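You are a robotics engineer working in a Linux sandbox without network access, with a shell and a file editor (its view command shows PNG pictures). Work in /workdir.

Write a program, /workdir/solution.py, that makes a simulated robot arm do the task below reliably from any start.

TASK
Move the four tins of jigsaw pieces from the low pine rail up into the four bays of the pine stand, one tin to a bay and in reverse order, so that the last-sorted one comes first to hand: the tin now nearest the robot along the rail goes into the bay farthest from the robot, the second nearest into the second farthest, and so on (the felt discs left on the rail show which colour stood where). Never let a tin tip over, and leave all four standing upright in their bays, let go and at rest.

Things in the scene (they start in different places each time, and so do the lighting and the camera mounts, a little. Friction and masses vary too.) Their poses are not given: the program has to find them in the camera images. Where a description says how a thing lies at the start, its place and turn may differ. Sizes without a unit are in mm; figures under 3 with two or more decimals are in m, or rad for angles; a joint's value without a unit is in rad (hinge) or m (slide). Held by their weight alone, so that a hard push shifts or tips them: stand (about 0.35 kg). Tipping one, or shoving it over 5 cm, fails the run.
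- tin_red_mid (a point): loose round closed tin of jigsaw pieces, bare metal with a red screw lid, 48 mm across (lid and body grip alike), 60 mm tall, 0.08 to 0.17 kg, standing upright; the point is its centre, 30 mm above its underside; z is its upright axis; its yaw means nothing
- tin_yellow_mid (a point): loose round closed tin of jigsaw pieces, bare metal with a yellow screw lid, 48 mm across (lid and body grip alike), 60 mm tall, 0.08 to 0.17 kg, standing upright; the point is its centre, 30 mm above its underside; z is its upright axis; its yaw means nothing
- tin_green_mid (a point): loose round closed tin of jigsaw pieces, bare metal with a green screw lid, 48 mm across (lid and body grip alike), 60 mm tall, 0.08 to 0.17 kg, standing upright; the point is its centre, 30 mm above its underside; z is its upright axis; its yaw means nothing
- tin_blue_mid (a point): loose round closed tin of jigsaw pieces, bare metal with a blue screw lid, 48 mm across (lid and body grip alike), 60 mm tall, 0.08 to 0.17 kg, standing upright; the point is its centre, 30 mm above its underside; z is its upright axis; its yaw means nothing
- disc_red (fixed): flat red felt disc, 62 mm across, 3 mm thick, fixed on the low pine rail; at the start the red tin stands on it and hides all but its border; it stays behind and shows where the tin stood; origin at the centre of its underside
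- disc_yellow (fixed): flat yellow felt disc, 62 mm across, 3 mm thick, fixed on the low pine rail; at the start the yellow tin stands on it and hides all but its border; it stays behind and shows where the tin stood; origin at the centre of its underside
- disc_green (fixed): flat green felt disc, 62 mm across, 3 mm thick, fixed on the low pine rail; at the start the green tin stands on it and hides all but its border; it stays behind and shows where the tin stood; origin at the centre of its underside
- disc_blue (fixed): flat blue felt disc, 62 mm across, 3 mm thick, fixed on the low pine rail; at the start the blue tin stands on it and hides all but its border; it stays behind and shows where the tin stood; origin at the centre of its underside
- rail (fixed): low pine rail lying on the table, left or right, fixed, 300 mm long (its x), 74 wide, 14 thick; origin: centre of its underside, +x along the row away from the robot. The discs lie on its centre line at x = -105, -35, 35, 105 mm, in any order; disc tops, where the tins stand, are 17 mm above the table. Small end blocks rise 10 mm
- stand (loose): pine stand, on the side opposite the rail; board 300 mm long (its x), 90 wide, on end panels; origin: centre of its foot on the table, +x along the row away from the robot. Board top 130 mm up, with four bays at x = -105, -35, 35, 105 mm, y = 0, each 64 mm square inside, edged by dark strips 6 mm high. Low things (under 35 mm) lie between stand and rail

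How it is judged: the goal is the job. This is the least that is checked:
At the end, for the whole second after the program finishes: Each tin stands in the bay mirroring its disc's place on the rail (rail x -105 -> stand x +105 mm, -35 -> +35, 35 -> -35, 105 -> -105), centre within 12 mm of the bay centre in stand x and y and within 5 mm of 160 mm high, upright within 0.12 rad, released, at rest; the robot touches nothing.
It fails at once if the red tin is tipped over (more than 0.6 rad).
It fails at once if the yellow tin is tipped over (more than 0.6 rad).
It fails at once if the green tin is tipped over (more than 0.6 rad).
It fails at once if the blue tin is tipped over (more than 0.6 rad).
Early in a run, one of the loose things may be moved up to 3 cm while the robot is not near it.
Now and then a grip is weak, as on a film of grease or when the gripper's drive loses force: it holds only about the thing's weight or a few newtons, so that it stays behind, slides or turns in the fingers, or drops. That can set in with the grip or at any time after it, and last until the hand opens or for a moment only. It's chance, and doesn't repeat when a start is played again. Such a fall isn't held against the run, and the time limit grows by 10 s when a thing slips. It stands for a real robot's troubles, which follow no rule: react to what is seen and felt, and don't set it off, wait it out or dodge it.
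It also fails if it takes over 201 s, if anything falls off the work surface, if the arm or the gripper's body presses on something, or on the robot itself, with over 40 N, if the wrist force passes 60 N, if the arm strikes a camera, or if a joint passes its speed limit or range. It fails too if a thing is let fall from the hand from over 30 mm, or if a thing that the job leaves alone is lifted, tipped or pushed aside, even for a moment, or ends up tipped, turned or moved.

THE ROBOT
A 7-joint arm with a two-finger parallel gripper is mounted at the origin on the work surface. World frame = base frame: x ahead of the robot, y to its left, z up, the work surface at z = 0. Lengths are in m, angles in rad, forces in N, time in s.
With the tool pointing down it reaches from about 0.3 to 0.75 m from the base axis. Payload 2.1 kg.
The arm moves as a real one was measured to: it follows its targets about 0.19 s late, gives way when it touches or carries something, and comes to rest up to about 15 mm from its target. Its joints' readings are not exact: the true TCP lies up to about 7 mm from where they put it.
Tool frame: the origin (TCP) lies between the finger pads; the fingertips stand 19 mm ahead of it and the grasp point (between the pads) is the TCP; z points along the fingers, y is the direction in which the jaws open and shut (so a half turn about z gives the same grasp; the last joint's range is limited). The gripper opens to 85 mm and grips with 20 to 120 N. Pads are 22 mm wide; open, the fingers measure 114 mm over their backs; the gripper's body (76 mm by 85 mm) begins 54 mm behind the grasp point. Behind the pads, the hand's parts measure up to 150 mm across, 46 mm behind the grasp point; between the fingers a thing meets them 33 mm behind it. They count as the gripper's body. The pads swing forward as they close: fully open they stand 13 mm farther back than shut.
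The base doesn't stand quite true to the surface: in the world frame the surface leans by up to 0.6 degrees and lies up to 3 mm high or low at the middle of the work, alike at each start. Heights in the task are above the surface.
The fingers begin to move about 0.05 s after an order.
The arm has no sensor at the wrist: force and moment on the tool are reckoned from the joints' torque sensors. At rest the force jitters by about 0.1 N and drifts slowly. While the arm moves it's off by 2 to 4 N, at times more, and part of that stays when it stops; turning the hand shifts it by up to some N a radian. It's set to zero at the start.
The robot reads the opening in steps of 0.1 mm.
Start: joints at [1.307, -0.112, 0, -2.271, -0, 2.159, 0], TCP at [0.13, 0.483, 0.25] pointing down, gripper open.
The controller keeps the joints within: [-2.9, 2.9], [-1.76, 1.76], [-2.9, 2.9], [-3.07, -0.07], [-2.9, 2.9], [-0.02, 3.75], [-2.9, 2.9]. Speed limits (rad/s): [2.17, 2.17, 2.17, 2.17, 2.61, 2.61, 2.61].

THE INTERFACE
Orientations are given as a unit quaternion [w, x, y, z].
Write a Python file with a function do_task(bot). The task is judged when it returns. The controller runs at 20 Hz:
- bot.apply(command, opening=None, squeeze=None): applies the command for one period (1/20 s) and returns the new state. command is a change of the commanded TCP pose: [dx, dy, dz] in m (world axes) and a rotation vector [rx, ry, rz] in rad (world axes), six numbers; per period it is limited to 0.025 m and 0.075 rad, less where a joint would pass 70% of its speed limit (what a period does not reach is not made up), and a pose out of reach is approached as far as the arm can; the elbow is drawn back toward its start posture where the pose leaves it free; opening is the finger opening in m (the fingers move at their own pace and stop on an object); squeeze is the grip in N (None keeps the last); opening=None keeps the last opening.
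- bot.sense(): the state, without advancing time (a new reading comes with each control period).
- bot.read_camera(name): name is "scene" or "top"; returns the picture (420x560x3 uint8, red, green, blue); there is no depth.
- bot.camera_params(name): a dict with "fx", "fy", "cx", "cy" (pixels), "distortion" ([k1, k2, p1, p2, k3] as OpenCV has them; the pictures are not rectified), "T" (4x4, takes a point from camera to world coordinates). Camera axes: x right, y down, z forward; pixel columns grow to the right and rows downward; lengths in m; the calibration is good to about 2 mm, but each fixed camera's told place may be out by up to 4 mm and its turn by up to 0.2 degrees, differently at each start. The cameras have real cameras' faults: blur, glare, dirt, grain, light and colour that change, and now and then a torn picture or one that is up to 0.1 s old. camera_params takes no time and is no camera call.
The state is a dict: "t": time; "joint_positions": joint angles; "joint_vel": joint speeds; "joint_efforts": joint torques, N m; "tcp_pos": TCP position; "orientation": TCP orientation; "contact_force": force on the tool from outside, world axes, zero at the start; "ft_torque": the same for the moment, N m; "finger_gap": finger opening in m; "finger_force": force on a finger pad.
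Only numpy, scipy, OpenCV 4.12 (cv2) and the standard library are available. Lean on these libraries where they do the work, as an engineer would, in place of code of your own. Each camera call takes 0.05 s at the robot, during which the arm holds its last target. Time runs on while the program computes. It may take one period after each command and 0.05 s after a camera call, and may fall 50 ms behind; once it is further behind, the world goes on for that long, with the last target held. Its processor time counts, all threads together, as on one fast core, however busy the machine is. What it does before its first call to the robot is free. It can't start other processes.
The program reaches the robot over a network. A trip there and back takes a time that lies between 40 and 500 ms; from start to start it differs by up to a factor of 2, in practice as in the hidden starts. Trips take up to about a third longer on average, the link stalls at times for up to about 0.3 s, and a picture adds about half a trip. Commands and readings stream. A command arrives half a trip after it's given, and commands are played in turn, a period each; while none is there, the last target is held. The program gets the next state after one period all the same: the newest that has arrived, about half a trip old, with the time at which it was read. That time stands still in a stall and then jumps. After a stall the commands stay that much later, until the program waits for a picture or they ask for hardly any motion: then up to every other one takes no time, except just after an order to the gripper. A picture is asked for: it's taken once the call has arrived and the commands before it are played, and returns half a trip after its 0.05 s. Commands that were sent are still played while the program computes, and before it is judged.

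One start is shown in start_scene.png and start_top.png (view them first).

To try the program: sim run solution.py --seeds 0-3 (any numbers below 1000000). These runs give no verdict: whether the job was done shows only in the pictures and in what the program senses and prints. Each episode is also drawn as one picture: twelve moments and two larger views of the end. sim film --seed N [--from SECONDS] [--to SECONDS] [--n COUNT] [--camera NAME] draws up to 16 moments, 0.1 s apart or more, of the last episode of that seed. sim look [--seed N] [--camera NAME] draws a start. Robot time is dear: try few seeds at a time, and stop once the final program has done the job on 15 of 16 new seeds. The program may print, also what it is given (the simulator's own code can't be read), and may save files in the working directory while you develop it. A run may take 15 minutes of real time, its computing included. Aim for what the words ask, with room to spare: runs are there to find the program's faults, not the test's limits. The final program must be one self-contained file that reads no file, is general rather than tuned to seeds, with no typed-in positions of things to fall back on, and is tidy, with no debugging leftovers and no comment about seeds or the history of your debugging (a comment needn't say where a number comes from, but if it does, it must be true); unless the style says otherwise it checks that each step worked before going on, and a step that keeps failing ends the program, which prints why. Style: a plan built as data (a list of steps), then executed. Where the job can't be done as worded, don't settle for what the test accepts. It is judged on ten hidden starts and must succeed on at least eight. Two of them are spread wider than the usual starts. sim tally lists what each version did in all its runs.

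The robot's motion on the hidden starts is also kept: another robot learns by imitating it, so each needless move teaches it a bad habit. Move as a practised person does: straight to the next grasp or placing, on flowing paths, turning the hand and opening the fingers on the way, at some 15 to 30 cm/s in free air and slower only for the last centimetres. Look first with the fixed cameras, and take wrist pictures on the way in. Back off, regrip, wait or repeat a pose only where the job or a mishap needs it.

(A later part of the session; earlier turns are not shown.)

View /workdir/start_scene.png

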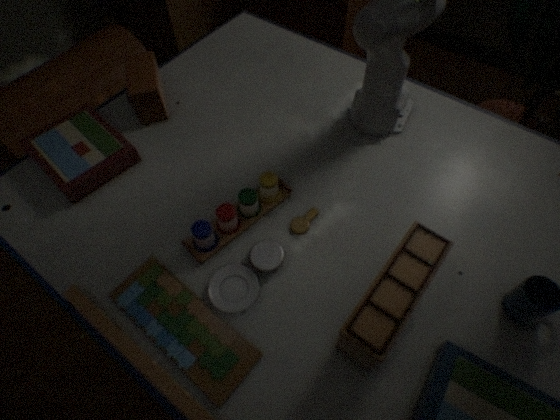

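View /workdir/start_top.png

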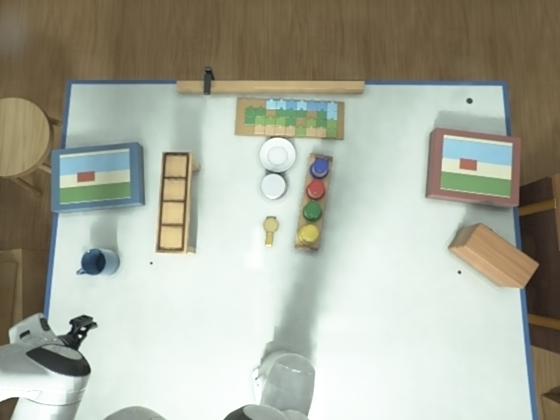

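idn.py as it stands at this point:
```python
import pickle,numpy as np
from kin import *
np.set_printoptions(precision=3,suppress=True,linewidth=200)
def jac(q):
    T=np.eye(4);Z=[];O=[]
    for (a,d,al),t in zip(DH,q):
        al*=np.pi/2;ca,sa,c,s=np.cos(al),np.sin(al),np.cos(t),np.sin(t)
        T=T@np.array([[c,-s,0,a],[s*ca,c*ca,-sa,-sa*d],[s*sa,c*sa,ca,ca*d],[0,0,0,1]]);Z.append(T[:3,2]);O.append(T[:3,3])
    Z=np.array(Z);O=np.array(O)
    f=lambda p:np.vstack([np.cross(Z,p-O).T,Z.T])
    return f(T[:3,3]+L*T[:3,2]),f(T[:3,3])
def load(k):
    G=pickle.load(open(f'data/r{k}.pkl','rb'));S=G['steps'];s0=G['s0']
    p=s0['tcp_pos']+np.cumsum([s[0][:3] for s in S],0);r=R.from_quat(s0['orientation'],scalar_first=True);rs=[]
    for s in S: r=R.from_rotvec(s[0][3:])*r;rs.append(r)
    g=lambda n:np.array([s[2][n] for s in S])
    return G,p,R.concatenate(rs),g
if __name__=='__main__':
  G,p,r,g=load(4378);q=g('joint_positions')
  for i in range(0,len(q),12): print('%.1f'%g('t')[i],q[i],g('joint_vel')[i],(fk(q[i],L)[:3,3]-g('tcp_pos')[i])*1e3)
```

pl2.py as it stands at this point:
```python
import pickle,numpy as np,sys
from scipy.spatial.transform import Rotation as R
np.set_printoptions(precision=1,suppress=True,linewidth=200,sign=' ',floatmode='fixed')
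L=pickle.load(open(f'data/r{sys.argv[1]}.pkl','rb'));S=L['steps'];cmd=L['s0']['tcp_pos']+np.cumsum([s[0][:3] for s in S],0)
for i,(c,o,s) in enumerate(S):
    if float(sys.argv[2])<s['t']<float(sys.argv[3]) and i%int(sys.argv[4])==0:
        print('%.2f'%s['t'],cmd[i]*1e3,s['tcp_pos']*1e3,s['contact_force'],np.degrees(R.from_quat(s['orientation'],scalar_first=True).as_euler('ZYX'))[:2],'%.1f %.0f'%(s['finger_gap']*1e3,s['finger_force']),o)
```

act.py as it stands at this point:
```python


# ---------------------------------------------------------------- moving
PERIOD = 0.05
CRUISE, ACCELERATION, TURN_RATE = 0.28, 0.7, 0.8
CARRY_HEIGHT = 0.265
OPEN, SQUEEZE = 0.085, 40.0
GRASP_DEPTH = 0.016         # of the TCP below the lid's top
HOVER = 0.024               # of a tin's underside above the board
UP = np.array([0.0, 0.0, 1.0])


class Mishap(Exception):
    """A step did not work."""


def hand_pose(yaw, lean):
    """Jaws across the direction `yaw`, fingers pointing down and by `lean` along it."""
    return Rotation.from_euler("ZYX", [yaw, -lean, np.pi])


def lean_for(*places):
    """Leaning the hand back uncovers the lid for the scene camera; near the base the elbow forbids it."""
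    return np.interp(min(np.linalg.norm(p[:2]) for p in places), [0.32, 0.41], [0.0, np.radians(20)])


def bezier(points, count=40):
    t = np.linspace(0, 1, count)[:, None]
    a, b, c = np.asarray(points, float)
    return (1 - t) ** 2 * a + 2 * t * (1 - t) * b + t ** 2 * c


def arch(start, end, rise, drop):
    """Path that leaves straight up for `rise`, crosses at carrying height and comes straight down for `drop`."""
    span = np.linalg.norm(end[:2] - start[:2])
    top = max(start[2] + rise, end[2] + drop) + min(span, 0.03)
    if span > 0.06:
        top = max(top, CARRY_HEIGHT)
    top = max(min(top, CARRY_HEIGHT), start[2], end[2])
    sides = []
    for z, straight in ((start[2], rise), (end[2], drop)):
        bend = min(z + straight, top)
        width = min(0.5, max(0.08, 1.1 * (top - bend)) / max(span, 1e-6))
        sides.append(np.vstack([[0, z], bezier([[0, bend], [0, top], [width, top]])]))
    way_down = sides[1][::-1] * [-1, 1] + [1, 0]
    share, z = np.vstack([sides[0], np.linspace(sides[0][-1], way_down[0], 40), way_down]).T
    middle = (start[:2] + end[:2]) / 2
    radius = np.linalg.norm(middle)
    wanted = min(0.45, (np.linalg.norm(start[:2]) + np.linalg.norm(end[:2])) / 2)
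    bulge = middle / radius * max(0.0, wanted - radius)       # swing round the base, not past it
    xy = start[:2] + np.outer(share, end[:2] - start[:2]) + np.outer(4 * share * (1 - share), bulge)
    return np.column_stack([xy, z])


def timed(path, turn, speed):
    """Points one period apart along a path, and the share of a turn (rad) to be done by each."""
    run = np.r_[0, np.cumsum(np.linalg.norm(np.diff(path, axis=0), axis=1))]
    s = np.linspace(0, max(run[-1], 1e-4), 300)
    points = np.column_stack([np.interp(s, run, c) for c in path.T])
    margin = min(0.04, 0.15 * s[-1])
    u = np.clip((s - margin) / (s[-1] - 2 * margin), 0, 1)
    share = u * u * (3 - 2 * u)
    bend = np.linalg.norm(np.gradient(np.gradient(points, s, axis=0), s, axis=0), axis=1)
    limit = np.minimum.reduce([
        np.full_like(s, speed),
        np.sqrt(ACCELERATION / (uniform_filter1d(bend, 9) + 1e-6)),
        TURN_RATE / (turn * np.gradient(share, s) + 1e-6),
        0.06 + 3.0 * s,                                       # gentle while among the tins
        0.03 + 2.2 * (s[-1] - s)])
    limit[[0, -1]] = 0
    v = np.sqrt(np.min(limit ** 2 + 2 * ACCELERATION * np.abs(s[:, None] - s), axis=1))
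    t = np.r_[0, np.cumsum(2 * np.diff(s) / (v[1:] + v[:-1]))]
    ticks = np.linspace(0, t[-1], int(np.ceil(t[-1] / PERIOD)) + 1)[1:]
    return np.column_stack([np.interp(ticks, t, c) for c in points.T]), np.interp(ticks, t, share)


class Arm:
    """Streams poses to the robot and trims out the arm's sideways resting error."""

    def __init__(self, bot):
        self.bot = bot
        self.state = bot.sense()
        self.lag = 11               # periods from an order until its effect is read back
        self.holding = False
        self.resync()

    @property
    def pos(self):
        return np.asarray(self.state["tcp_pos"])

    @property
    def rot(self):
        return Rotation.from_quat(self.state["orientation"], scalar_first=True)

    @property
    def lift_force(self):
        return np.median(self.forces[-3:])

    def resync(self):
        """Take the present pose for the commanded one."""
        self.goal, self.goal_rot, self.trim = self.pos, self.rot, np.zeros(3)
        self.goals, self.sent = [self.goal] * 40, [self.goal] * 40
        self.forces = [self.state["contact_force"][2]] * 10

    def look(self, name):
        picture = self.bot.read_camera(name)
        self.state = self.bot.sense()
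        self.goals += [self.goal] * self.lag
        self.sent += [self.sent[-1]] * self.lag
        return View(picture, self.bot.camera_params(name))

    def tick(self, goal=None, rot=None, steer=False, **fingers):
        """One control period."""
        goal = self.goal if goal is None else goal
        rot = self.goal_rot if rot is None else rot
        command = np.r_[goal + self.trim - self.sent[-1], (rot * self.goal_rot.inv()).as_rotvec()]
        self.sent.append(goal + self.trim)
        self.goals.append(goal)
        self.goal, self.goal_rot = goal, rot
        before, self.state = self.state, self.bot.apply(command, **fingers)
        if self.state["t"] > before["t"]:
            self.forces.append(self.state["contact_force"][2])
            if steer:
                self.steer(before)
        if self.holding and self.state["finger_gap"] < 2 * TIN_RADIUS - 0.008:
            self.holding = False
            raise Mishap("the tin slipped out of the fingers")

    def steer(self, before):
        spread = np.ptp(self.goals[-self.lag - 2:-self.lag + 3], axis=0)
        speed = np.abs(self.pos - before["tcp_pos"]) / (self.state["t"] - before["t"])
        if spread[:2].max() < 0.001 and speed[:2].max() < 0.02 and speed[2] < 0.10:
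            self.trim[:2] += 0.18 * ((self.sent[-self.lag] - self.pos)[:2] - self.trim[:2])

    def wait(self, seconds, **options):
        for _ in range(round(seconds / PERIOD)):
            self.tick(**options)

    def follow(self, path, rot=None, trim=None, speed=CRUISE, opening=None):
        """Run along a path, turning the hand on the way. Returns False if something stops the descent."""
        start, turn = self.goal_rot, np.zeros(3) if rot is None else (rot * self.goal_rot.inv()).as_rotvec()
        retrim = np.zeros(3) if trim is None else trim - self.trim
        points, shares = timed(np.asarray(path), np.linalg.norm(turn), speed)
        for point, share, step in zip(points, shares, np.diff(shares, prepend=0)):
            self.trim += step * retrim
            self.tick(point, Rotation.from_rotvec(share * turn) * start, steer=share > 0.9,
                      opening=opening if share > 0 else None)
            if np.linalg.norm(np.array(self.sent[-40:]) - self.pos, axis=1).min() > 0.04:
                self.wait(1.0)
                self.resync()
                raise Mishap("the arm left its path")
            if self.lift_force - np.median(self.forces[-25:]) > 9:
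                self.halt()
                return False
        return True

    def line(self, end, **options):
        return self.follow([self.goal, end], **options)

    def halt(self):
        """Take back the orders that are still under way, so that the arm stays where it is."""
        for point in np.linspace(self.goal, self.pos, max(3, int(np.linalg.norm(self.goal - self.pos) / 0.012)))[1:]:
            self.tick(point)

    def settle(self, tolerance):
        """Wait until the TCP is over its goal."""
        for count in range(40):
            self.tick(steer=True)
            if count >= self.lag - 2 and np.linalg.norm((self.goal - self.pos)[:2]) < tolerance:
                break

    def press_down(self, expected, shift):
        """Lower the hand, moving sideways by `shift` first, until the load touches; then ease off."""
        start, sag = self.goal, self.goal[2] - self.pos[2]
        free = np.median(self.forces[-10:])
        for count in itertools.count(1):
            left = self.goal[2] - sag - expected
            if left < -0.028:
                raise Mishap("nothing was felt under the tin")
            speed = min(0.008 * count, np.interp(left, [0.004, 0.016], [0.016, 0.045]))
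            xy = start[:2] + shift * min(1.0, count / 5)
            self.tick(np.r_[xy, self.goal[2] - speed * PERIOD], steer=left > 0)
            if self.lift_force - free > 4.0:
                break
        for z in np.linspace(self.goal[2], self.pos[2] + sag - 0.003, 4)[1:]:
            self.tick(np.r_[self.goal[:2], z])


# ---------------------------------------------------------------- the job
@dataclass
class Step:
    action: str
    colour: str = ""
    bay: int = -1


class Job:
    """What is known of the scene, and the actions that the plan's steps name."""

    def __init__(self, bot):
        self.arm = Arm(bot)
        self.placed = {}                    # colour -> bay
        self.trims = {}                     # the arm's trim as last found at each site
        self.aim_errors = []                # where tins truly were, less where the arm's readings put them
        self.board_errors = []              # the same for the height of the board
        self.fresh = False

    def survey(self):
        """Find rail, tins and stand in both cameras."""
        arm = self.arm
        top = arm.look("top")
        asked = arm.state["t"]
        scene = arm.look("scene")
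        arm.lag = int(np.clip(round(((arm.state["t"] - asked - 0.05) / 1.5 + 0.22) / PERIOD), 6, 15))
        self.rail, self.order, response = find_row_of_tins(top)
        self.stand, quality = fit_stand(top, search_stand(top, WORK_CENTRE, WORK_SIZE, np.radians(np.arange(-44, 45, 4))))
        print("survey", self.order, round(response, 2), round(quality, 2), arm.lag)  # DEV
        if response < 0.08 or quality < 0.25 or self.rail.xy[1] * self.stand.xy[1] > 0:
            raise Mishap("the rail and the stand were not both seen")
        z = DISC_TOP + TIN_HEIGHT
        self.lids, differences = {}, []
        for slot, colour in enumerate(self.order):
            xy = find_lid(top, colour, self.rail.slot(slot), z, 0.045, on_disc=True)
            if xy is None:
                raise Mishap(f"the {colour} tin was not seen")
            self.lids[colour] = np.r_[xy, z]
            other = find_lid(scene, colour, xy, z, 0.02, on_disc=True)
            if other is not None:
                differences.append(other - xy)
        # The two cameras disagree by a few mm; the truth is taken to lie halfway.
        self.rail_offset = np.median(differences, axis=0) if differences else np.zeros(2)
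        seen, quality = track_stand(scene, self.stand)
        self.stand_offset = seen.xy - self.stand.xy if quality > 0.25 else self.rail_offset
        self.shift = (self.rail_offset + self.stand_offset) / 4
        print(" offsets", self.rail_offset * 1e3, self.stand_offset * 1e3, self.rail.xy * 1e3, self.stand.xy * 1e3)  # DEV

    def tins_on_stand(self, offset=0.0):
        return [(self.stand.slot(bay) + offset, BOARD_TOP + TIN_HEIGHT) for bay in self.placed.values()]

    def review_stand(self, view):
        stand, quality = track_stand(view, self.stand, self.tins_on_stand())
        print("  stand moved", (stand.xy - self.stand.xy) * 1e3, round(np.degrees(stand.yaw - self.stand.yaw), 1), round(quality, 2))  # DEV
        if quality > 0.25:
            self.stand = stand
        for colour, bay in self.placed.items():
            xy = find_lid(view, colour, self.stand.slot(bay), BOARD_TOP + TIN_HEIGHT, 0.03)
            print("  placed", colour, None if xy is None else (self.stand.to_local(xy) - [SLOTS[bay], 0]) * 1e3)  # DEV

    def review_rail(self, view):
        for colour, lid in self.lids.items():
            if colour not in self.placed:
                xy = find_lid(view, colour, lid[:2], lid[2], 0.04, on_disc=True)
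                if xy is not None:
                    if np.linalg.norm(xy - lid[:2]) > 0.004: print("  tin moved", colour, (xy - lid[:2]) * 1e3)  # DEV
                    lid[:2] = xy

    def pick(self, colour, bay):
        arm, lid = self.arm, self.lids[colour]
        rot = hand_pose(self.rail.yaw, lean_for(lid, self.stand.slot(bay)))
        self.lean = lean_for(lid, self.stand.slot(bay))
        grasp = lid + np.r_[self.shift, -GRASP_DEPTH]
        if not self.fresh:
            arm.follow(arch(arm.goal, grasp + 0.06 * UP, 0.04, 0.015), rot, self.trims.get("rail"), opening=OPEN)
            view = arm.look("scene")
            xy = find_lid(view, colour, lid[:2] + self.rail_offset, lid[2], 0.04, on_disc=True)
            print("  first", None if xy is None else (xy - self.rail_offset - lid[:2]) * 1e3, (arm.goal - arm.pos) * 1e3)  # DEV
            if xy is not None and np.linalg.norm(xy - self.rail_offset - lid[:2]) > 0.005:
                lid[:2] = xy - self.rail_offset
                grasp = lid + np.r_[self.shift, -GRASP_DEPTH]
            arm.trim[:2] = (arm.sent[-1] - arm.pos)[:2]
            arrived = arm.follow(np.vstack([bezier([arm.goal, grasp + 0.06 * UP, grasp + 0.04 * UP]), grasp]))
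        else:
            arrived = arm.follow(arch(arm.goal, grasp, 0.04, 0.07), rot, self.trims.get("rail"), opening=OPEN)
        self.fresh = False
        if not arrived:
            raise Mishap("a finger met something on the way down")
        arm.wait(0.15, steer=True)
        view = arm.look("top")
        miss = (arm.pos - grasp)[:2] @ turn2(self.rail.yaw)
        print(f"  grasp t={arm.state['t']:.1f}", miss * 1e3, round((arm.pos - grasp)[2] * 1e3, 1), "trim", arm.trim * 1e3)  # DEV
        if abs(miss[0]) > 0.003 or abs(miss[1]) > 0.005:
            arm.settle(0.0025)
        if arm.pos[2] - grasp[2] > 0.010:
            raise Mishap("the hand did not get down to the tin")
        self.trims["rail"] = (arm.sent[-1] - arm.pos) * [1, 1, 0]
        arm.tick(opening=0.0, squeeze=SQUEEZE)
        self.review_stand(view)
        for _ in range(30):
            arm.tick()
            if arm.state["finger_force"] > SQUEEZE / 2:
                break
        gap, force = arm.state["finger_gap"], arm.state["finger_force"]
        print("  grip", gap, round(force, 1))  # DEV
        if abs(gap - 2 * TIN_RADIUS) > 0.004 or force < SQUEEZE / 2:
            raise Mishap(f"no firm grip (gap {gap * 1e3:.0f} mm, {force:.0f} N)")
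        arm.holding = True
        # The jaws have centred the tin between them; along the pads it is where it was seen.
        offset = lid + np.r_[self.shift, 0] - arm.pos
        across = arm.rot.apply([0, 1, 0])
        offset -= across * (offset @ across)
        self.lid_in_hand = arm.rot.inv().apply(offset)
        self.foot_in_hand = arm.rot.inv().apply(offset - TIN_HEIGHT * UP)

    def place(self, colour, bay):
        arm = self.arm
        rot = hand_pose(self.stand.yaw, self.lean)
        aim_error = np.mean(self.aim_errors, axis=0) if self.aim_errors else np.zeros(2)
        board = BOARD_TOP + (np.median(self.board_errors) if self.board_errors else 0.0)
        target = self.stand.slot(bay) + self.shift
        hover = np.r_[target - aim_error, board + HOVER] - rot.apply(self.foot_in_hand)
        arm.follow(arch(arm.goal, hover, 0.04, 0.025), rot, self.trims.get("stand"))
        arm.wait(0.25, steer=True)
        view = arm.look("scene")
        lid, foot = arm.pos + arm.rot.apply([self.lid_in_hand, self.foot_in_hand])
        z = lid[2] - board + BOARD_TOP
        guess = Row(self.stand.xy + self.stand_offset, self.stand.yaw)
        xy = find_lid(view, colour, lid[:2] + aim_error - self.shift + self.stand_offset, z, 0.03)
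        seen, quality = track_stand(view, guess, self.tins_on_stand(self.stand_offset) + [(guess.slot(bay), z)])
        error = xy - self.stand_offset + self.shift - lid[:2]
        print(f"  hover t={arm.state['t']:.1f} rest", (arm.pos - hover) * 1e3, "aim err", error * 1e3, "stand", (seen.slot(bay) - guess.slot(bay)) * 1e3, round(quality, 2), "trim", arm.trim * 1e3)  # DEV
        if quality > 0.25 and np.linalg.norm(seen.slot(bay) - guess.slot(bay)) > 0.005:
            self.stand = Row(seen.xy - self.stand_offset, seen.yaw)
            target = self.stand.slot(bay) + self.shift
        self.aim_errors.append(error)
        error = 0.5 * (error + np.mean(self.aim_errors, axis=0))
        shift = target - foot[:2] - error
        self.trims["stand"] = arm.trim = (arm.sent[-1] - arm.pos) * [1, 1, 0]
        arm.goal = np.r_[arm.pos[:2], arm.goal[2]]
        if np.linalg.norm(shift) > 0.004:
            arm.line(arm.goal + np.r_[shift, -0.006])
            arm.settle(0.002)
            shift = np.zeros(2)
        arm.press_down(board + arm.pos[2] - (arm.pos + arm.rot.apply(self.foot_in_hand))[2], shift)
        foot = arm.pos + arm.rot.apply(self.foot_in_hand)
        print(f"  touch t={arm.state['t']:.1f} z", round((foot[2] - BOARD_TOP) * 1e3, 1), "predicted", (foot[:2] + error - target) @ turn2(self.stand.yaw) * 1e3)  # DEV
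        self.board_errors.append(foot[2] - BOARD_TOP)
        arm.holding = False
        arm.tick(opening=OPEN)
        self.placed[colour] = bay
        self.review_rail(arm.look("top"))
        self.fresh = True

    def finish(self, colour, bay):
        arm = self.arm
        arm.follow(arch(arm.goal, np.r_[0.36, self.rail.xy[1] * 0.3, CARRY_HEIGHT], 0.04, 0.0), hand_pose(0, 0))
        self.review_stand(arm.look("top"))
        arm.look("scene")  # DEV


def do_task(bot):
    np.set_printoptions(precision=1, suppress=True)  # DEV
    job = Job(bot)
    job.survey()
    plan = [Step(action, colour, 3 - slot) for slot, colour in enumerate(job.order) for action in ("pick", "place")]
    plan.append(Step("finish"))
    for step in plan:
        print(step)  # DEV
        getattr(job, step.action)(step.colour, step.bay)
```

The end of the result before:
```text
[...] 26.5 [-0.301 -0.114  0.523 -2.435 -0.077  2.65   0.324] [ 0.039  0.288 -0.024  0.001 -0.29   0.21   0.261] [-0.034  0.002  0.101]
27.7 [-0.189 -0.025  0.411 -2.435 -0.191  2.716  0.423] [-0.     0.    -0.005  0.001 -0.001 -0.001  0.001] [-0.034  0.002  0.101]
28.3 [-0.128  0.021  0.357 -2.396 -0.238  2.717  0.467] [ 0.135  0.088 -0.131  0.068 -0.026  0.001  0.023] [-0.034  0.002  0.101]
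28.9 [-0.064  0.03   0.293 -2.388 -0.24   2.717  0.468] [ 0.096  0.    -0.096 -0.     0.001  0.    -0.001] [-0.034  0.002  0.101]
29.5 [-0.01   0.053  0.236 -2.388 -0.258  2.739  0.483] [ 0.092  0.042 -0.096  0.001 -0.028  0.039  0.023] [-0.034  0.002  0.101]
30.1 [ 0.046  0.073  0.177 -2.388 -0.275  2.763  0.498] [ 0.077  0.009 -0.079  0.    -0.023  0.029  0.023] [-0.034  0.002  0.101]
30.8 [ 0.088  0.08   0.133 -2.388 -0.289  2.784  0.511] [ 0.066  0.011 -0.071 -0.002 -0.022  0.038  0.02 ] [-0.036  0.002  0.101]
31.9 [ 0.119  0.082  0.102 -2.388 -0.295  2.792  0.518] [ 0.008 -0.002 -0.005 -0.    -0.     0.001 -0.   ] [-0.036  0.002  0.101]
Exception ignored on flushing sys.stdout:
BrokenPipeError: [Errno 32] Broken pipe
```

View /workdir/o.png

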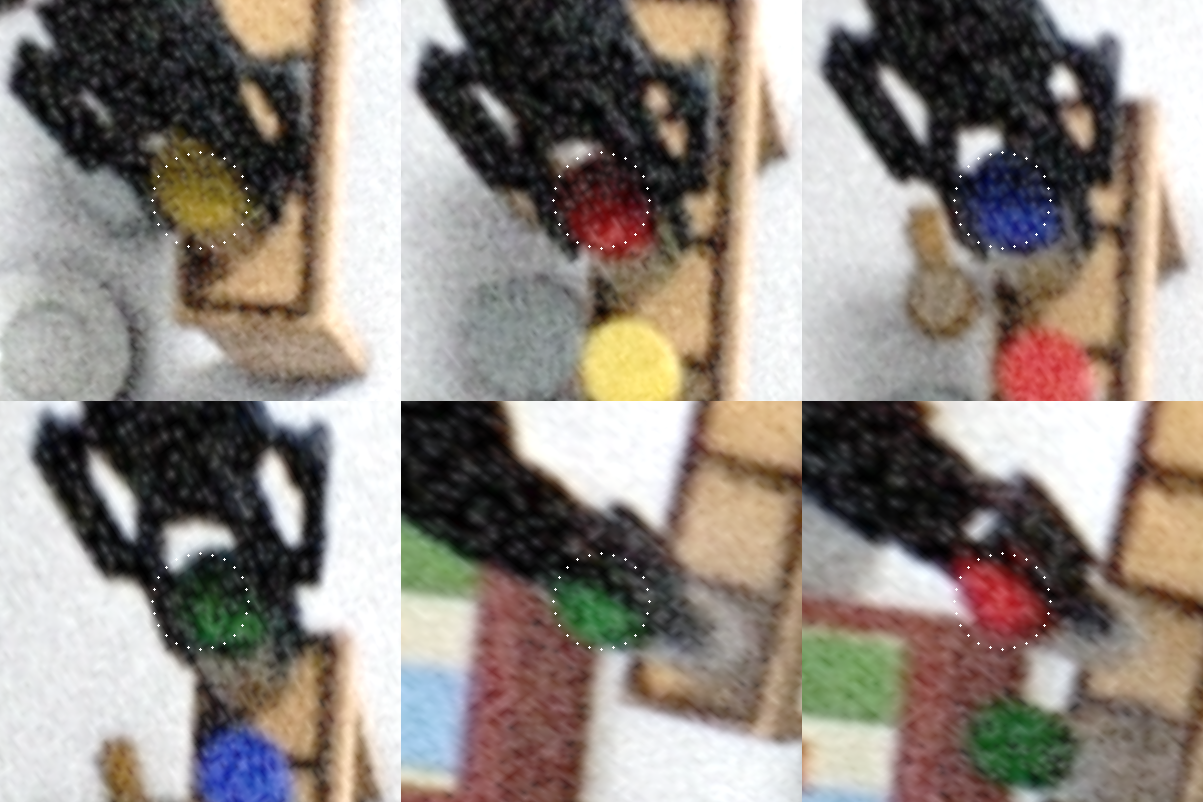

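```bash
cd /workdir; python3 - <<'E'
s=open('act.py').read()
def rep(a,b,new):
    global s
    i=s.index(a);j=s.index(b,i);s=s[:i]+new+s[j:]
rep('def arch(','def timed','''def arch(start, end, out_slant, in_slant):
    """Path that leaves and arrives on straight slants (sideways run per rise) and crosses at carrying height."""
    span = np.linalg.norm(end[:2] - start[:2])
    top = np.interp(span, [0.01, 0.06], [max(start[2], end[2] + STRAIGHT), CARRY_HEIGHT])
    top = max(top, start[2], end[2])
    sides = []
    for z in (start[2], end[2]):
        bend = min(z + STRAIGHT, top)
        width = min(0.5, max(0.09, 1.1 * (top - bend)) / max(span, 1e-6))
        sides.append(np.vstack([[0, z], bezier([[0, bend], [0, top], [width, top]])]))
    way_down = sides[1][::-1] * [-1, 1] + [1, 0]
    share, z = np.vstack([sides[0], np.linspace(sides[0][-1], way_down[0], 40), way_down]).T
    leave, arrive = start[:2] + np.outer(z - start[2], out_slant), end[:2] + np.outer(z - end[2], in_slant)
    xy = leave + share[:, None] * (arrive - leave)
    middle = xy[len(xy) // 2]
    radius = np.linalg.norm(middle)
    wanted = min(0.45, (np.linalg.norm(start[:2]) + np.linalg.norm(end[:2])) / 2) * (span > 0.2)
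    bulge = middle / radius * max(0.0, wanted - radius)       # swing round the base, not past it
    return np.column_stack([xy + np.outer(4 * share * (1 - share), bulge), z])


''')
s=s.replace("def timed(path, turn, speed):","def timed(path, turn, creep):").replace("np.full_like(s, speed)","np.full_like(s, CRUISE)")
s=s.replace("0.03 + 2.2 * (s[-1] - s)])","CREEP + 3.5 * np.maximum(s[-1] - s - creep, 0)])")
s=s.replace("margin = min(0.04, 0.15 * s[-1])\n    u = np.clip((s - margin) / (s[-1] - 2 * margin), 0, 1)","margin = min(STRAIGHT, 0.15 * s[-1])\n    u = np.clip((s - margin) / (s[-1] - 2.5 * margin), 0, 1)")
s=s.replace("CARRY_HEIGHT = 0.265","CREEP = 0.035\nCARRY_HEIGHT, STRAIGHT = 0.265, 0.05\nSLANT = 0.33")
rep('    def tick(','# ---------------------------------------------------------------- the job','''    def tick(self, goal=None, rot=None, **fingers):
        """One control period."""
        goal = self.goal if goal is None else goal
        rot = self.goal_rot if rot is None else rot
        command = np.r_[goal + self.trim - self.sent[-1], (rot * self.goal_rot.inv()).as_rotvec()]
        self.sent.append(goal + self.trim)
        self.goal, self.goal_rot = goal, rot
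        self.state = self.bot.apply(command, **fingers)
        self.forces.append(self.state["contact_force"][2])
        if self.holding and self.state["finger_gap"] < 2 * TIN_RADIUS - 0.008:
            self.holding = False
            raise Mishap("the tin slipped out of the fingers")

    def wait(self, seconds):
        for _ in range(round(seconds / PERIOD)):
            self.tick()

    def offset(self, slant):
        """By how much the arm falls short of its orders, sideways of a slanted line."""
        short = self.sent[-self.lag] - self.pos
        return short[:2] - slant * short[2]

    def follow(self, path, rot=None, trim=None, opening=None, slant=None, creep=0.0):
        """Run along a path, turning the hand on the way. Returns False if something stops the descent."""
        start, turn = self.goal_rot, np.zeros(3) if rot is None else (rot * self.goal_rot.inv()).as_rotvec()
        retrim = np.zeros(3) if trim is None else trim - self.trim
        points, shares = timed(np.asarray(path), np.linalg.norm(turn), creep)
        for point, share, step in zip(points, shares, np.diff(shares, prepend=0)):
            self.trim += step * retrim
            if slant is not None and share == 1 and self.pos[2] - path[-1][2] < STRAIGHT - 0.008:
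                self.trim[:2] += 0.25 * (self.offset(slant) - self.trim[:2])
            self.tick(point, Rotation.from_rotvec(share * turn) * start, opening=opening if share > 0 else None)
            if np.linalg.norm(np.array(self.sent[-40:]) - self.pos, axis=1).min() > 0.04:
                self.wait(1.0)
                self.resync()
                raise Mishap("the arm left its path")
            if self.lift_force - np.median(self.forces[-25:]) > 9:
                self.halt()
                return False
        return True

    def line(self, end, **options):
        return self.follow([self.goal, end], **options)

    def halt(self):
        """Take back the orders that are still under way, so that the arm stays where it is."""
        for point in np.linspace(self.goal, self.pos, max(3, int(np.linalg.norm(self.goal - self.pos) / 0.012)))[1:]:
            self.tick(point)


''')
s=s.replace("        self.goals += [self.goal] * self.lag\n","").replace("self.goals, self.sent = [self.goal] * 40, [self.goal] * 40","self.sent = [self.goal] * 40")
rep("        if not self.fresh:","        arm.tick(opening=0.0",'''        slant = -SLANT * turn2(self.rail.yaw)[:, 0]
        trim = self.trims.get("rail", np.r_[0.006 * lid[:2] / np.linalg.norm(lid[:2]), 0])
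        if not self.fresh:
            hover = grasp + 0.06 * np.r_[slant, 1]
            arm.follow(arch(arm.goal, hover, self.slant, slant), rot, trim, opening=OPEN)
            view = arm.look("scene")
            xy = find_lid(view, colour, lid[:2] + self.rail_offset, lid[2], 0.04, on_disc=True)
            print("  first", None if xy is None else (xy - self.rail_offset - lid[:2]) * 1e3, (arm.goal - arm.pos) * 1e3)  # DEV
            if xy is not None and np.linalg.norm(xy - self.rail_offset - lid[:2]) > 0.006:
                lid[:2] = xy - self.rail_offset
                grasp = lid + np.r_[self.shift, -GRASP_DEPTH]
            path = np.vstack([bezier([arm.goal, grasp + 0.055 * np.r_[slant, 1], grasp + 0.04 * np.r_[slant, 1]]), grasp])
            arrived = arm.follow(path, trim=np.r_[arm.offset(slant), 0], slant=slant, creep=0.02)
        else:
            arrived = arm.follow(arch(arm.goal, grasp, self.slant, slant), rot, trim, opening=OPEN, slant=slant, creep=0.02)
        self.slant = slant
        self.fresh = False
        if not arrived:
            raise Mishap("a finger met something on the way down")
        arm.wait(0.15)
        view = arm.look("top")
        miss = (arm.pos - grasp)[:2] @ turn2(self.rail.yaw)
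        print(f"  grasp t={arm.state['t']:.1f}", miss * 1e3, round((arm.pos - grasp)[2] * 1e3, 1), "trim", arm.trim * 1e3, (arm.sent[-1] - arm.pos) * 1e3)  # DEV
        if arm.pos[2] - grasp[2] > 0.010:
            raise Mishap("the hand did not get down to the tin")
        self.trims["rail"] = np.r_[arm.offset(slant), 0]
''')
rep('    def place(','    def finish','''    def place(self, colour, bay):
        arm = self.arm
        rot = hand_pose(self.stand.yaw, self.lean)
        aim_error = np.mean(self.aim_errors, axis=0) if self.aim_errors else np.zeros(2)
        slant = -SLANT * turn2(self.stand.yaw)[:, 0]
        target = self.stand.slot(bay) + self.shift
        down = np.r_[target - aim_error, BOARD_TOP] - rot.apply(self.foot_in_hand)
        trim = self.trims.get("stand", np.r_[0.006 * target / np.linalg.norm(target), 0])
        arm.follow(arch(arm.goal, down, self.slant, slant), rot, trim, slant=slant, creep=0.03)
        self.trims["stand"] = arm.trim.copy()
        self.slant = slant
        for _ in range(6):
            arm.tick(arm.goal - 0.001 * UP)
        arm.wait(0.6)
        foot = arm.pos + arm.rot.apply(self.foot_in_hand)
        print(f"  touch t={arm.state['t']:.1f} z", round((foot[2] - BOARD_TOP) * 1e3, 1), "predicted", (foot[:2] + aim_error - target) @ turn2(self.stand.yaw) * 1e3, "trim", arm.trim * 1e3)  # DEV
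        self.last = (colour, foot[:2] - self.shift)
        arm.holding = False
        arm.tick(opening=OPEN)
        self.placed[colour] = bay
        self.review_rail(arm.look("top"))
        self.fresh = True

''')
s=s.replace("CARRY_HEIGHT], 0.04, 0.0)","CARRY_HEIGHT], self.slant, np.zeros(2))").replace("        self.fresh = False\n\n    def survey","        self.fresh = False\n        self.slant = np.zeros(2)\n\n    def survey")
s=s.replace("""* 1e3)  # DEV

    def review_rail""","""* 1e3)  # DEV
            if colour == self.last[0] and xy is not None:
                self.aim_errors.append(xy - self.last[1])
                print("  AIM", self.aim_errors[-1] * 1e3)  # DEV

    def review_rail""")
s=s.replace("[0.32, 0.41], [0.0, np.radians(20)]","[0.33, 0.43], [0.0, np.radians(20)]")
open('act.py','w').write(s)
E
cat vis.py act.py rec.py > x2.py; sim run x2.py --seeds 2-4 | grep -v Step
```

```text
seed 2: ran (47.87 s, 0.48 s of it while the program computed)
  peaks (forces smoothed over 0.04 s; joint_speed as a share of its limit): {'wrist_N': 6.61, 'joint_speed': 0.52}
  printed:
    survey ['green', 'red', 'blue', 'yellow'] 0.29 0.56 8
     offsets [-5.3  2.4] [-7.   4.8] [536. 144.] [ 563.9 -261.4]
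      first [-0.3 -1.9] [0.5 2.4 1.7]
      grasp t=6.8 [ 2.7 -0.7] 0.1 trim [7.3 4.3 0. ] [ 4.9  5.7 -0.1]
      stand moved [15.  10.1] 0.0 0.55
      grip 0.047152 41.9
      touch t=12.5 z 3.5 predicted [ 5.8 -0.3] trim [12.  -7.3  0. ]
      grasp t=17.4 [1.4 1.9] -0.1 trim [7.5 6.4 0. ] [5.7 5.  0.1]
      stand moved [ 4.  -2.8] -0.3 0.51
      placed green [7.5 5.5]
      AIM [7.  1.9]
      grip 0.047152 42.0
      touch t=22.8 z 3.1 predicted [6.3 1.2] trim [11.2 -5.   0. ]
      grasp t=27.7 [2.3 0.8] -0.7 trim [9.1 4.6 0. ] [6.7 4.4 0.7]
      stand moved [-0.1 -0.2] -0.2 0.48
      placed green [7.3 5.9]
      placed red [ 5.4 -1.6]
      AIM [ 5.3 -1. ]
      grip 0.047152 41.8
      touch t=32.9 z 2.4 predicted [ 6.2 -1.1] trim [10.7 -7.   0. ]
      grasp t=37.6 [2.8 0.4] -0.9 trim [10.8  3.4  0. ] [8.  3.7 0.9]
      stand moved [ 0.3 -0.2] 0.0 0.44
      placed green [7.3 6.7]
      placed red [ 5.3 -1.7]
      placed blue [ 4.7 -1.1]
      AIM [5.  0.7]
      grip 0.047152 41.5
      touch t=42.9 z 1.5 predicted [4.  0.4] trim [ 6.9 -5.4  0. ]
      stand moved [-0.5 -0.4] 0.1 0.29
      placed green [7.1 6. ]
      placed red [ 6. -2.]
      placed blue [ 5.6 -1.3]
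      placed yellow [1.8 0.1]
      AIM [2.9 0.2]
    saved 1244
seed 3: ran (12.37 s, 0.44 s of it while the program computed)
  peaks (forces smoothed over 0.04 s; joint_speed as a share of its limit): {'wrist_N': 6.76, 'joint_speed': 0.71}
  printed:
    survey ['red', 'blue', 'yellow', 'green'] 0.26 0.53 8
     offsets [-0.9  2.6] [-1.2  2.5] [ 424. -288.] [425.3 130.5]
      first [1.3 0.3] [-1.7 -4.6  0.8]
      grasp t=7.8 [-2.5 -3.8] -0.5 trim [ 2.4 -9.   0. ] [ 4.7 -5.   0.5]
      stand moved [20.8 -8.1] -0.0 0.53
      grip 0.047376 24.8
    Traceback (most recent call last):
      File "/workdir/x2.py", line 592, in do_task
        _inner(B())
        ~~~~~~^^^^^
      File "/workdir/x2.py", line 578, in do_task
        getattr(job, step.action)(step.colour, step.bay)
        ~~~~~~~~~~~~~~~~~~~~~~~~~^^^^^^^^^^^^^^^^^^^^^^^
      File "/workdir/x2.py", line 548, in place
        arm.follow(arch(arm.goal, down, self.slant, slant), rot, trim, slant=slant, creep=0.03)
        ~~~~~~~~~~^^^^^^^^^^^^^^^^^^^^^^^^^^^^^^^^^^^^^^^^^^^^^^^^^^^^^^^^^^^^^^^^^^^^^^^^^^^^^
      File "/workdir/x2.py", line 404, in follow
        raise Mishap("the arm left its path")
    program.Mishap: the arm left its path
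    
    saved 33916
seed 4: ran (48.32 s, 0.47 s of it while the program computed)
  peaks (forces smoothed over 0.04 s; joint_speed as a share of its limit): {'wrist_N': 8.37, 'joint_speed': 0.64}
  printed:
    survey ['blue', 'green', 'yellow', 'red'] 0.26 0.52 8
     offsets [0.1 3. ] [-0.4 -2.2] [540. 112.] [ 526.8 -329.6]
      first [ 2.2 -0.5] [ 2.4  3.  -0.8]
      grasp t=6.7 [ 2.5 -1.2] 0.1 trim [7.1 3.7 0. ] [ 5.   5.5 -0.1]
      stand moved [17.8 -8.7] -0.0 0.52
      grip 0.04704 42.1
      touch t=12.4 z 4.2 predicted [ 5.5 -1.9] trim [10.6 -9.1  0. ]
      grasp t=17.4 [0.9 1.6] 0.6 trim [7.4 6.1 0. ] [ 6.1  4.8 -0.6]
      stand moved [ 3.8 -3.1] -0.4 0.51
      placed blue [5.6 2.2]
      AIM [4.5 0.2]
      grip 0.047152 41.4
      touch t=23.0 z 4.1 predicted [5.2 0.4] trim [ 8.9 -7.1  0. ]
      grasp t=27.7 [2.2 0.5] 0.4 trim [9.5 4.1 0. ] [ 7.2  4.2 -0.4]
      stand moved [-0.2 -0.1] -0.0 0.5
      placed blue [5.9 2.3]
      placed green [ 2.6 -1.3]
      AIM [ 1.5 -1.1]
      grip 0.047376 22.3
      touch t=33.0 z 3.5 predicted [ 4.7 -1.5] trim [ 8.7 -7.7  0. ]
      grasp t=37.9 [2.  0.6] -0.1 trim [10.3  3.1  0. ] [8.2 3.1 0.1]
      stand moved [-0.1 -0.2] -0.0 0.46
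      placed blue [6.1 2.7]
      placed green [ 2.3 -1.1]
      placed yellow [ 3.2 -2.4]
      AIM [ 1.2 -1.2]
      grip 0.047152 41.8
      touch t=43.3 z 2.1 predicted [ 4.8 -1.4] trim [ 8.1 -8.8  0. ]
      stand moved [-0.1 -0.2] 0.1 0.37
      placed blue [6.  2.7]
      placed green [ 2.4 -0.9]
      placed yellow [ 3.7 -1.9]
      placed red [ 5.2 -2.4]
      AIM [ 2.5 -2.1]
    saved 10987
seed 2 drawn, picture: /workdir/pics/film_19_2.png
seed 3 drawn, picture: /workdir/pics/film_19_3.png
seed 4 drawn, picture: /workdir/pics/film_19_4.png
3 run
```

```bash
cd /workdir; python3 - <<'E'
from idn import *
G,p,r,g=load(33916);q=g('joint_positions');t=g('t')
for i in range(len(q)):
    if t[i]>7.5 and i%4==0: print('%.1f'%t[i],q[i],g('joint_vel')[i])
E
python3 pl2.py 1244 10.5 13.5 1;echo; python3 pl2.py 10987 31.3 33.2 1; echo; python3 pl2.py 1244 25.7 27.8 2
```

```text
7.9 [ 1.009 -0.265 -1.887 -2.76   0.27   3.019 -1.255] [-0.001 -0.02  -0.017 -0.001 -0.028  0.006  0.007]
8.1 [ 1.009 -0.267 -1.889 -2.76   0.268  3.019 -1.255] [-0.    -0.001 -0.001  0.003 -0.002 -0.001 -0.   ]
8.3 [ 1.009 -0.267 -1.889 -2.759  0.264  3.019 -1.252] [-0.001 -0.003  0.006  0.001 -0.041 -0.04   0.04 ]
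8.4 [ 1.009 -0.267 -1.89  -2.758  0.255  3.021 -1.244] [ 0.    -0.011 -0.013  0.    -0.054 -0.004  0.045]
8.7 [ 1.009 -0.27  -1.893 -2.758  0.241  3.022 -1.234] [-0.    -0.001 -0.007 -0.001 -0.054  0.002  0.044]
8.9 [ 0.989 -0.27  -1.872 -2.759  0.237  3.022 -1.229] [-0.435 -0.     0.457 -0.017  0.     0.001  0.01 ]
9.1 [ 0.836 -0.27  -1.719 -2.765  0.237  3.003 -1.227] [-1.247  0.01   1.204 -0.049  0.    -0.237  0.002]
9.3 [ 0.536 -0.268 -1.439 -2.777  0.212  2.938 -1.208] [-1.535  0.     1.384 -0.059 -0.352 -0.37   0.277]
9.5 [ 0.243 -0.283 -1.172 -2.788  0.106  2.855 -1.113] [-1.503 -0.229  1.431 -0.053 -0.725 -0.526  0.731]
9.7 [-0.043 -0.383 -0.863 -2.799 -0.029  2.727 -0.928] [-0.888 -0.573  1.197 -0.046 -0.332 -0.51   0.797]
9.8 [-0.139 -0.471 -0.684 -2.809 -0.055  2.661 -0.792] [-0.292 -0.436  0.969 -0.069 -0.008 -0.254  0.847]
10.1 [-0.156 -0.522 -0.496 -2.822 -0.055  2.643 -0.595] [ 0.003 -0.027  0.823 -0.035  0.006 -0.002  0.924]
10.3 [-0.146 -0.516 -0.365 -2.824 -0.041  2.643 -0.45 ] [0.058 0.061 0.396 0.002 0.078 0.001 0.405]
10.5 [-0.144 -0.507 -0.339 -2.824 -0.028  2.643 -0.426] [-0.01   0.014  0.001  0.     0.048  0.     0.   ]
10.7 [-0.147 -0.506 -0.339 -2.824 -0.021  2.643 -0.426] [-0.016 -0.001  0.006  0.     0.037 -0.    -0.   ]
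10.51 [ 675.1 -276.8  211.3] [ 629.0 -242.0  259.8] [-3.5 -0.6  0.4] [-15.0 -20.6] 47.2 42 None
10.56 [ 676.0 -277.0  208.6] [ 635.7 -251.5  256.1] [-4.8 -1.5  0.6] [-15.0 -20.6] 47.2 42 None
10.60 [ 676.8 -277.2  206.2] [ 640.9 -258.3  252.0] [-4.3 -2.6  0.4] [-14.9 -20.5] 47.2 42 None
10.65 [ 677.4 -277.3  204.3] [ 646.7 -264.8  245.9] [-2.4 -0.4  1.8] [-14.9 -20.4] 47.2 42 None
10.70 [ 677.9 -277.5  202.6] [ 651.4 -269.4  238.6] [-2.2 -1.9  0.5] [-14.8 -20.2] 47.2 42 None
10.75 [ 678.5 -277.6  200.9] [ 655.1 -272.1  230.8] [-2.9 -3.9  0.6] [-14.8 -19.9] 47.2 42 None
10.80 [ 679.0 -277.7  199.2] [ 658.0 -273.4  223.1] [-2.3 -2.4  1.6] [-14.7 -19.5] 47.2 42 None
10.86 [ 679.5 -277.9  197.6] [ 660.7 -273.7  215.0] [-3.6  0.1  0.1] [-14.6 -19.0] 47.2 42 None
10.90 [ 682.0 -278.1  195.9] [ 662.2 -273.5  210.1] [-1.1 -2.8  0.6] [-14.6 -18.8] 47.2 42 None
10.95 [ 684.0 -278.5  194.3] [ 663.9 -273.0  205.4] [-2.2 -2.1 -1.5] [-14.5 -18.5] 47.2 42 None
11.01 [ 685.6 -279.1  192.6] [ 665.6 -272.6  201.5] [-3.1 -3.4  0.1] [-14.5 -18.4] 47.2 42 None
11.06 [ 686.8 -279.7  190.9] [ 666.9 -272.3  199.1] [-2.9 -1.1 -1.3] [-14.4 -18.4] 47.2 42 None
11.11 [ 687.7 -280.3  189.3] [ 668.0 -272.2  197.5] [-3.3 -1.2  1.6] [-14.4 -18.4] 47.2 42 None
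11.15 [ 688.3 -280.9  187.6] [ 668.7 -272.1  196.5] [-3.6 -0.0 -0.3] [-14.5 -18.4] 47.2 42 None
11.20 [ 688.9 -281.3  186.0] [ 669.4 -272.2  195.6] [-4.3 -1.6  0.4] [-14.5 -18.5] 47.2 42 None
11.26 [ 689.3 -281.8  184.3] [ 670.2 -272.2  194.5] [-3.6 -1.4  0.8] [-14.6 -18.5] 47.2 42 None
11.29 [ 690.1 -282.2  182.6] [ 670.8 -272.2  194.0] [-3.5 -1.2  1.7] [-14.6 -18.5] 47.2 42 None
11.34 [ 691.1 -282.6  181.0] [ 671.8 -272.2  193.1] [-3.9 -2.9  0.1] [-14.6 -18.6] 47.2 42 None
11.40 [ 692.1 -283.0  179.3] [ 673.4 -272.3  191.9] [-5.2 -1.0  0.5] [-14.6 -18.6] 47.2 42 None
11.43 [ 692.8 -283.5  177.7] [ 674.3 -272.3  191.0] [-5.4 -2.5  0.1] [-14.6 -18.6] 47.2 42 None
11.48 [ 693.2 -284.0  176.7] [ 675.8 -272.6  189.6] [-3.4 -3.4 -0.2] [-14.7 -18.7] 47.2 42 None
11.55 [ 693.3 -284.4  175.9] [ 677.5 -273.0  187.4] [-5.1 -1.6  0.1] [-14.7 -18.7] 47.2 42 None
11.61 [ 693.2 -284.8  175.1] [ 678.7 -273.5  185.2] [-4.1 -0.5  0.1] [-14.7 -18.7] 47.2 42 None
11.66 [ 693.2 -284.8  174.1] [ 679.5 -274.1  183.2] [-2.7 -2.5  0.3] [-14.7 -18.7] 47.2 42 None
11.70 [ 693.2 -284.8  173.1] [ 680.2 -274.6  181.6] [-3.5 -3.5  0.8] [-14.6 -18.7] 47.2 42 None
11.76 [ 693.2 -284.8  172.1] [ 681.0 -275.3  179.4] [-1.6 -1.3  1.4] [-14.6 -18.7] 47.2 42 None
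11.81 [ 693.2 -284.8  171.1] [ 682.5 -276.1  178.9] [-2.2 -1.3  2.1] [-14.5 -18.9] 47.2 42 None
11.86 [ 693.2 -284.8  170.1] [ 683.7 -276.7  178.8] [-4.8  0.4  1.1] [-14.4 -19.0] 47.2 42 None
11.88 [ 693.2 -284.8  169.1] [ 684.3 -276.9  178.8] [-4.5 -1.1  2.3] [-14.4 -19.0] 47.2 42 None
11.90 [ 693.2 -284.8  169.1] [ 684.5 -277.1  178.8] [-5.3 -0.5  3.5] [-14.3 -19.0] 47.2 42 None
11.95 [ 693.2 -284.8  169.1] [ 685.1 -277.6  178.8] [-4.7 -0.5  3.8] [-14.2 -19.1] 47.2 42 None
12.06 [ 693.2 -284.8  169.1] [ 685.7 -278.3  178.7] [-4.2 -1.0  3.4] [-14.1 -19.1] 47.2 42 None
12.11 [ 693.2 -284.8  169.1] [ 685.8 -278.5  178.7] [-5.0 -0.1  3.1] [-14.0 -19.2] 47.2 42 None
12.15 [ 693.2 -284.8  169.1] [ 686.0 -278.6  178.7] [-5.2  0.8  3.6] [-14.0 -19.2] 47.2 42 None
12.19 [ 693.2 -284.8  169.1] [ 686.1 -278.8  178.7] [-5.0  0.2  4.5] [-13.9 -19.2] 47.2 42 None
12.23 [ 693.2 -284.8  169.1] [ 686.3 -278.9  178.6] [-4.8  0.2  4.6] [-13.9 -19.3] 47.2 42 None
12.29 [ 693.2 -284.8  169.1] [ 686.5 -279.1  178.6] [-4.7 -0.1  4.9] [-13.8 -19.3] 47.2 42 None
12.35 [ 693.2 -284.8  169.1] [ 686.7 -279.3  178.6] [-4.4 -0.4  5.6] [-13.8 -19.4] 47.2 42 None
12.40 [ 693.2 -284.8  169.1] [ 686.9 -279.4  178.6] [-5.0 -0.1  6.0] [-13.8 -19.4] 47.2 42 None
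12.46 [ 693.2 -284.8  169.1] [ 687.0 -279.5  178.6] [-5.3 -0.4  6.1] [-13.8 -19.5] 47.2 42 None
12.49 [ 693.2 -284.8  169.1] [ 687.1 -279.5  178.6] [-5.4 -0.6  5.3] [-13.8 -19.5] 47.2 42 None
12.53 [ 693.2 -284.8  169.1] [ 687.2 -279.6  178.6] [-5.0 -0.7  5.5] [-13.8 -19.5] 47.2 42 0.085
13.02 [ 692.8 -284.7  170.4] [ 686.6 -279.7  171.6] [-3.0 -1.1 -0.5] [-13.8 -19.1] 70.9 0 None
13.03 [ 692.1 -284.5  172.4] [ 686.6 -279.7  170.8] [-2.2 -0.5 -1.3] [-13.8 -19.0] 73.2 0 None
13.08 [ 691.0 -284.2  175.9] [ 686.4 -279.8  168.8] [-2.4 -2.6  1.3] [-13.9 -18.9] 79.9 0 None
13.18 [ 689.7 -283.9  180.1] [ 686.3 -279.9  166.4] [-4.1 -2.3  1.4] [-13.9 -18.9] 85.0 0 None
13.23 [ 688.1 -283.5  184.9] [ 686.3 -279.9  166.1] [-4.4 -2.1  1.3] [-13.9 -18.9] 85.0 0 None
13.25 [ 686.3 -283.0  190.6] [ 686.3 -279.9  166.0] [-4.2 -2.1  1.7] [-13.9 -18.9] 85.0 0 None
13.30 [ 684.2 -282.5  197.1] [ 686.4 -279.9  166.1] [-3.8 -1.8  1.7] [-13.9 -18.9] 85.0 0 None
13.38 [ 681.8 -281.9  204.7] [ 686.7 -279.9  166.5] [-4.2 -3.1  1.1] [-13.9 -18.9] 85.0 0 None
13.44 [ 679.0 -281.2  213.5] [ 687.0 -280.1  166.9] [-4.4 -2.6  0.4] [-13.8 -18.9] 85.0 0 None
13.47 [ 675.7 -280.1  223.4] [ 687.3 -280.3  167.4] [-4.9 -1.6 -0.2] [-13.8 -19.0] 85.0 0 0.085

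31.33 [ 514.8 -341.5  199.2] [ 496.0 -334.1  221.1] [ 1.6  6.0 -1.4] [-11.6 -19.0] 47.2 42 None
31.40 [ 515.3 -341.6  197.6] [ 499.1 -333.9  213.8] [ 1.9  6.6 -1.4] [-11.5 -18.8] 47.2 42 None
31.43 [ 516.3 -341.6  195.9] [ 500.6 -333.7  210.7] [ 0.8  6.2 -0.5] [-11.4 -18.7] 47.2 42 None
31.49 [ 517.1 -341.8  194.3] [ 502.8 -333.2  205.9] [ 1.1  6.4 -0.9] [-11.3 -18.5] 47.2 42 None
31.54 [ 517.7 -342.1  192.6] [ 504.4 -333.0  202.7] [ 2.1  5.6 -1.3] [-11.3 -18.5] 47.2 42 None
31.59 [ 518.1 -342.4  191.0] [ 505.5 -333.0  200.1] [ 1.5  6.1 -1.4] [-11.3 -18.4] 47.2 42 None
31.64 [ 518.5 -342.8  189.3] [ 506.4 -333.2  198.2] [ 0.9  6.0 -1.4] [-11.3 -18.4] 47.2 42 None
31.70 [ 518.9 -343.1  187.7] [ 507.1 -333.5  196.4] [ 1.7  5.6 -2.0] [-11.3 -18.4] 47.2 42 None
31.73 [ 519.2 -343.2  186.0] [ 507.4 -333.7  195.6] [ 1.1  7.0 -1.8] [-11.3 -18.5] 47.2 42 None
31.78 [ 519.6 -343.4  184.4] [ 507.8 -334.1  194.5] [ 1.1  6.8 -1.9] [-11.3 -18.5] 47.2 42 None
31.81 [ 520.2 -343.4  182.7] [ 508.0 -334.2  193.9] [ 0.1  7.4 -1.2] [-11.3 -18.5] 47.2 42 None
31.86 [ 520.8 -343.4  181.1] [ 508.5 -334.5  192.9] [ 1.6  6.3 -1.3] [-11.3 -18.5] 47.2 42 None
31.93 [ 521.3 -343.4  179.4] [ 509.2 -334.8  191.3] [ 1.0  5.0  1.4] [-11.3 -18.6] 47.2 42 None
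31.95 [ 521.8 -343.5  177.8] [ 509.5 -334.9  190.7] [ 1.4  6.7  0.8] [-11.3 -18.6] 47.2 42 None
32.04 [ 522.1 -343.6  176.6] [ 510.3 -335.3  188.0] [ 0.4  6.5  0.7] [-11.3 -18.6] 47.2 42 None
32.09 [ 522.2 -343.6  175.8] [ 510.7 -335.5  186.4] [-1.2  6.0 -1.5] [-11.3 -18.6] 47.2 42 None
32.14 [ 522.4 -343.7  175.0] [ 511.1 -335.8  184.7] [ 0.1  5.8 -1.5] [-11.3 -18.6] 47.2 42 None
32.19 [ 522.4 -343.7  174.0] [ 511.5 -336.0  183.0] [ 1.1  6.9 -1.4] [-11.3 -18.6] 47.2 42 None
32.25 [ 522.4 -343.7  173.0] [ 512.0 -336.1  181.0] [ 1.6  7.0 -2.9] [-11.3 -18.6] 47.2 42 None
32.30 [ 522.4 -343.7  172.0] [ 512.5 -336.2  179.3] [ 1.0  7.9 -1.8] [-11.3 -18.6] 47.2 42 None
32.30 [ 522.4 -343.7  171.0] [ 512.5 -336.2  179.3] [ 1.0  7.9 -1.8] [-11.3 -18.6] 47.2 42 None
32.35 [ 522.4 -343.7  170.0] [ 513.5 -336.6  178.6] [ 2.5  7.5 -2.0] [-11.3 -18.7] 47.2 42 None
32.45 [ 522.4 -343.7  169.0] [ 515.3 -337.1  178.6] [-0.4  8.2  0.8] [-11.3 -18.9] 47.2 42 None
32.50 [ 522.4 -343.7  169.0] [ 515.8 -337.3  178.5] [-0.1  7.4  0.4] [-11.3 -19.0] 47.2 42 None
32.55 [ 522.4 -343.7  169.0] [ 516.2 -337.5  178.5] [-0.1  7.5  1.9] [-11.3 -19.0] 47.2 42 None
32.58 [ 522.4 -343.7  169.0] [ 516.4 -337.6  178.5] [ 0.2  8.1  1.4] [-11.3 -19.1] 47.2 42 None
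32.65 [ 522.4 -343.7  169.0] [ 516.7 -337.8  178.5] [-1.0  9.3  2.9] [-11.3 -19.2] 47.2 42 None
32.70 [ 522.4 -343.7  169.0] [ 517.0 -338.0  178.5] [-0.9  8.9  4.4] [-11.3 -19.3] 47.2 42 None
32.74 [ 522.4 -343.7  169.0] [ 517.2 -338.1  178.5] [-0.3  8.4  4.9] [-11.3 -19.3] 47.2 42 None
32.79 [ 522.4 -343.7  169.0] [ 517.5 -338.2  178.4] [-1.3  8.1  5.1] [-11.3 -19.4] 47.2 42 None
32.85 [ 522.4 -343.7  169.0] [ 517.7 -338.4  178.5] [-2.7  8.9  4.8] [-11.3 -19.5] 47.2 42 None
32.90 [ 522.4 -343.7  169.0] [ 517.9 -338.5  178.5] [-2.3  7.9  4.8] [-11.3 -19.5] 47.2 42 None
32.94 [ 522.4 -343.7  169.0] [ 518.0 -338.5  178.5] [-1.8  7.1  5.0] [-11.3 -19.6] 47.2 42 None
32.99 [ 522.4 -343.7  169.0] [ 518.1 -338.6  178.5] [-2.0  7.9  4.5] [-11.4 -19.6] 47.2 42 None
33.05 [ 522.4 -343.7  169.0] [ 518.2 -338.7  178.5] [-1.7  7.3  4.6] [-11.4 -19.7] 47.2 42 None
33.08 [ 522.4 -343.7  169.0] [ 518.3 -338.7  178.5] [-2.5  7.0  4.7] [-11.4 -19.7] 47.2 42 0.085

25.74 [ 551.0  150.8  152.3] [ 539.7   64.4  252.8] [-0.5 -3.5  1.7] [-15.1 -19.6] 85.0 0 0.085
25.85 [ 558.0  151.7  128.6] [ 533.0   92.7  244.7] [-3.1 -2.6  0.2] [-15.1 -19.6] 85.0 0 0.085
25.97 [ 563.4  150.7  111.4] [ 528.5  117.0  229.8] [-3.5 -0.6  1.9] [-15.1 -19.6] 85.0 0 0.085
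26.07 [ 567.2  149.6   99.3] [ 528.1  131.1  210.9] [-3.5 -3.4  1.4] [-15.1 -19.8] 85.0 0 0.085
26.17 [ 569.9  148.9   90.8] [ 530.9  140.1  187.4] [-3.5 -1.8  2.9] [-15.2 -19.9] 85.0 0 0.085
26.23 [ 571.8  148.3   84.9] [ 533.8  143.7  172.6] [-5.0 -1.9  0.8] [-15.2 -19.9] 85.0 0 0.085
26.36 [ 573.2  147.9   80.6] [ 542.8  146.4  138.7] [-4.2 -1.5  0.6] [-15.5 -19.5] 85.0 0 0.085
26.37 [ 574.2  147.6   77.2] [ 543.4  146.3  136.7] [-4.8 -2.5  1.0] [-15.5 -19.5] 85.0 0 0.085
26.57 [ 575.3  147.3   73.9] [ 555.8  143.4   99.1] [-2.7 -3.4  0.4] [-15.8 -18.8] 85.0 0 0.085
26.67 [ 578.8  147.5   70.6] [ 560.0  142.8   88.5] [-3.7 -2.4  0.8] [-15.8 -18.7] 85.0 0 0.085
26.77 [ 580.8  147.3   67.3] [ 562.9  143.1   82.3] [-3.8 -2.0  1.5] [-15.8 -18.7] 85.0 0 0.085
26.86 [ 582.0  146.7   63.9] [ 564.8  143.5   79.0] [-4.6 -3.2  1.9] [-15.8 -18.8] 85.0 0 0.085
26.96 [ 582.4  146.0   61.8] [ 566.3  143.8   76.6] [-3.8 -1.4 -0.0] [-15.8 -18.9] 85.0 0 0.085
27.07 [ 582.8  145.8   61.0] [ 568.0  143.8   74.3] [-4.3 -3.0  0.7] [-15.7 -19.0] 85.0 0 None
27.17 [ 582.8  145.8   61.0] [ 570.2  143.6   72.0] [-3.7 -1.1  0.9] [-15.7 -19.1] 85.0 0 None
27.77 [ 582.8  145.8   61.0] [ 576.4  141.7   60.5] [-3.1 -1.1  1.6] [-15.3 -19.4] 85.0 0 None
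```

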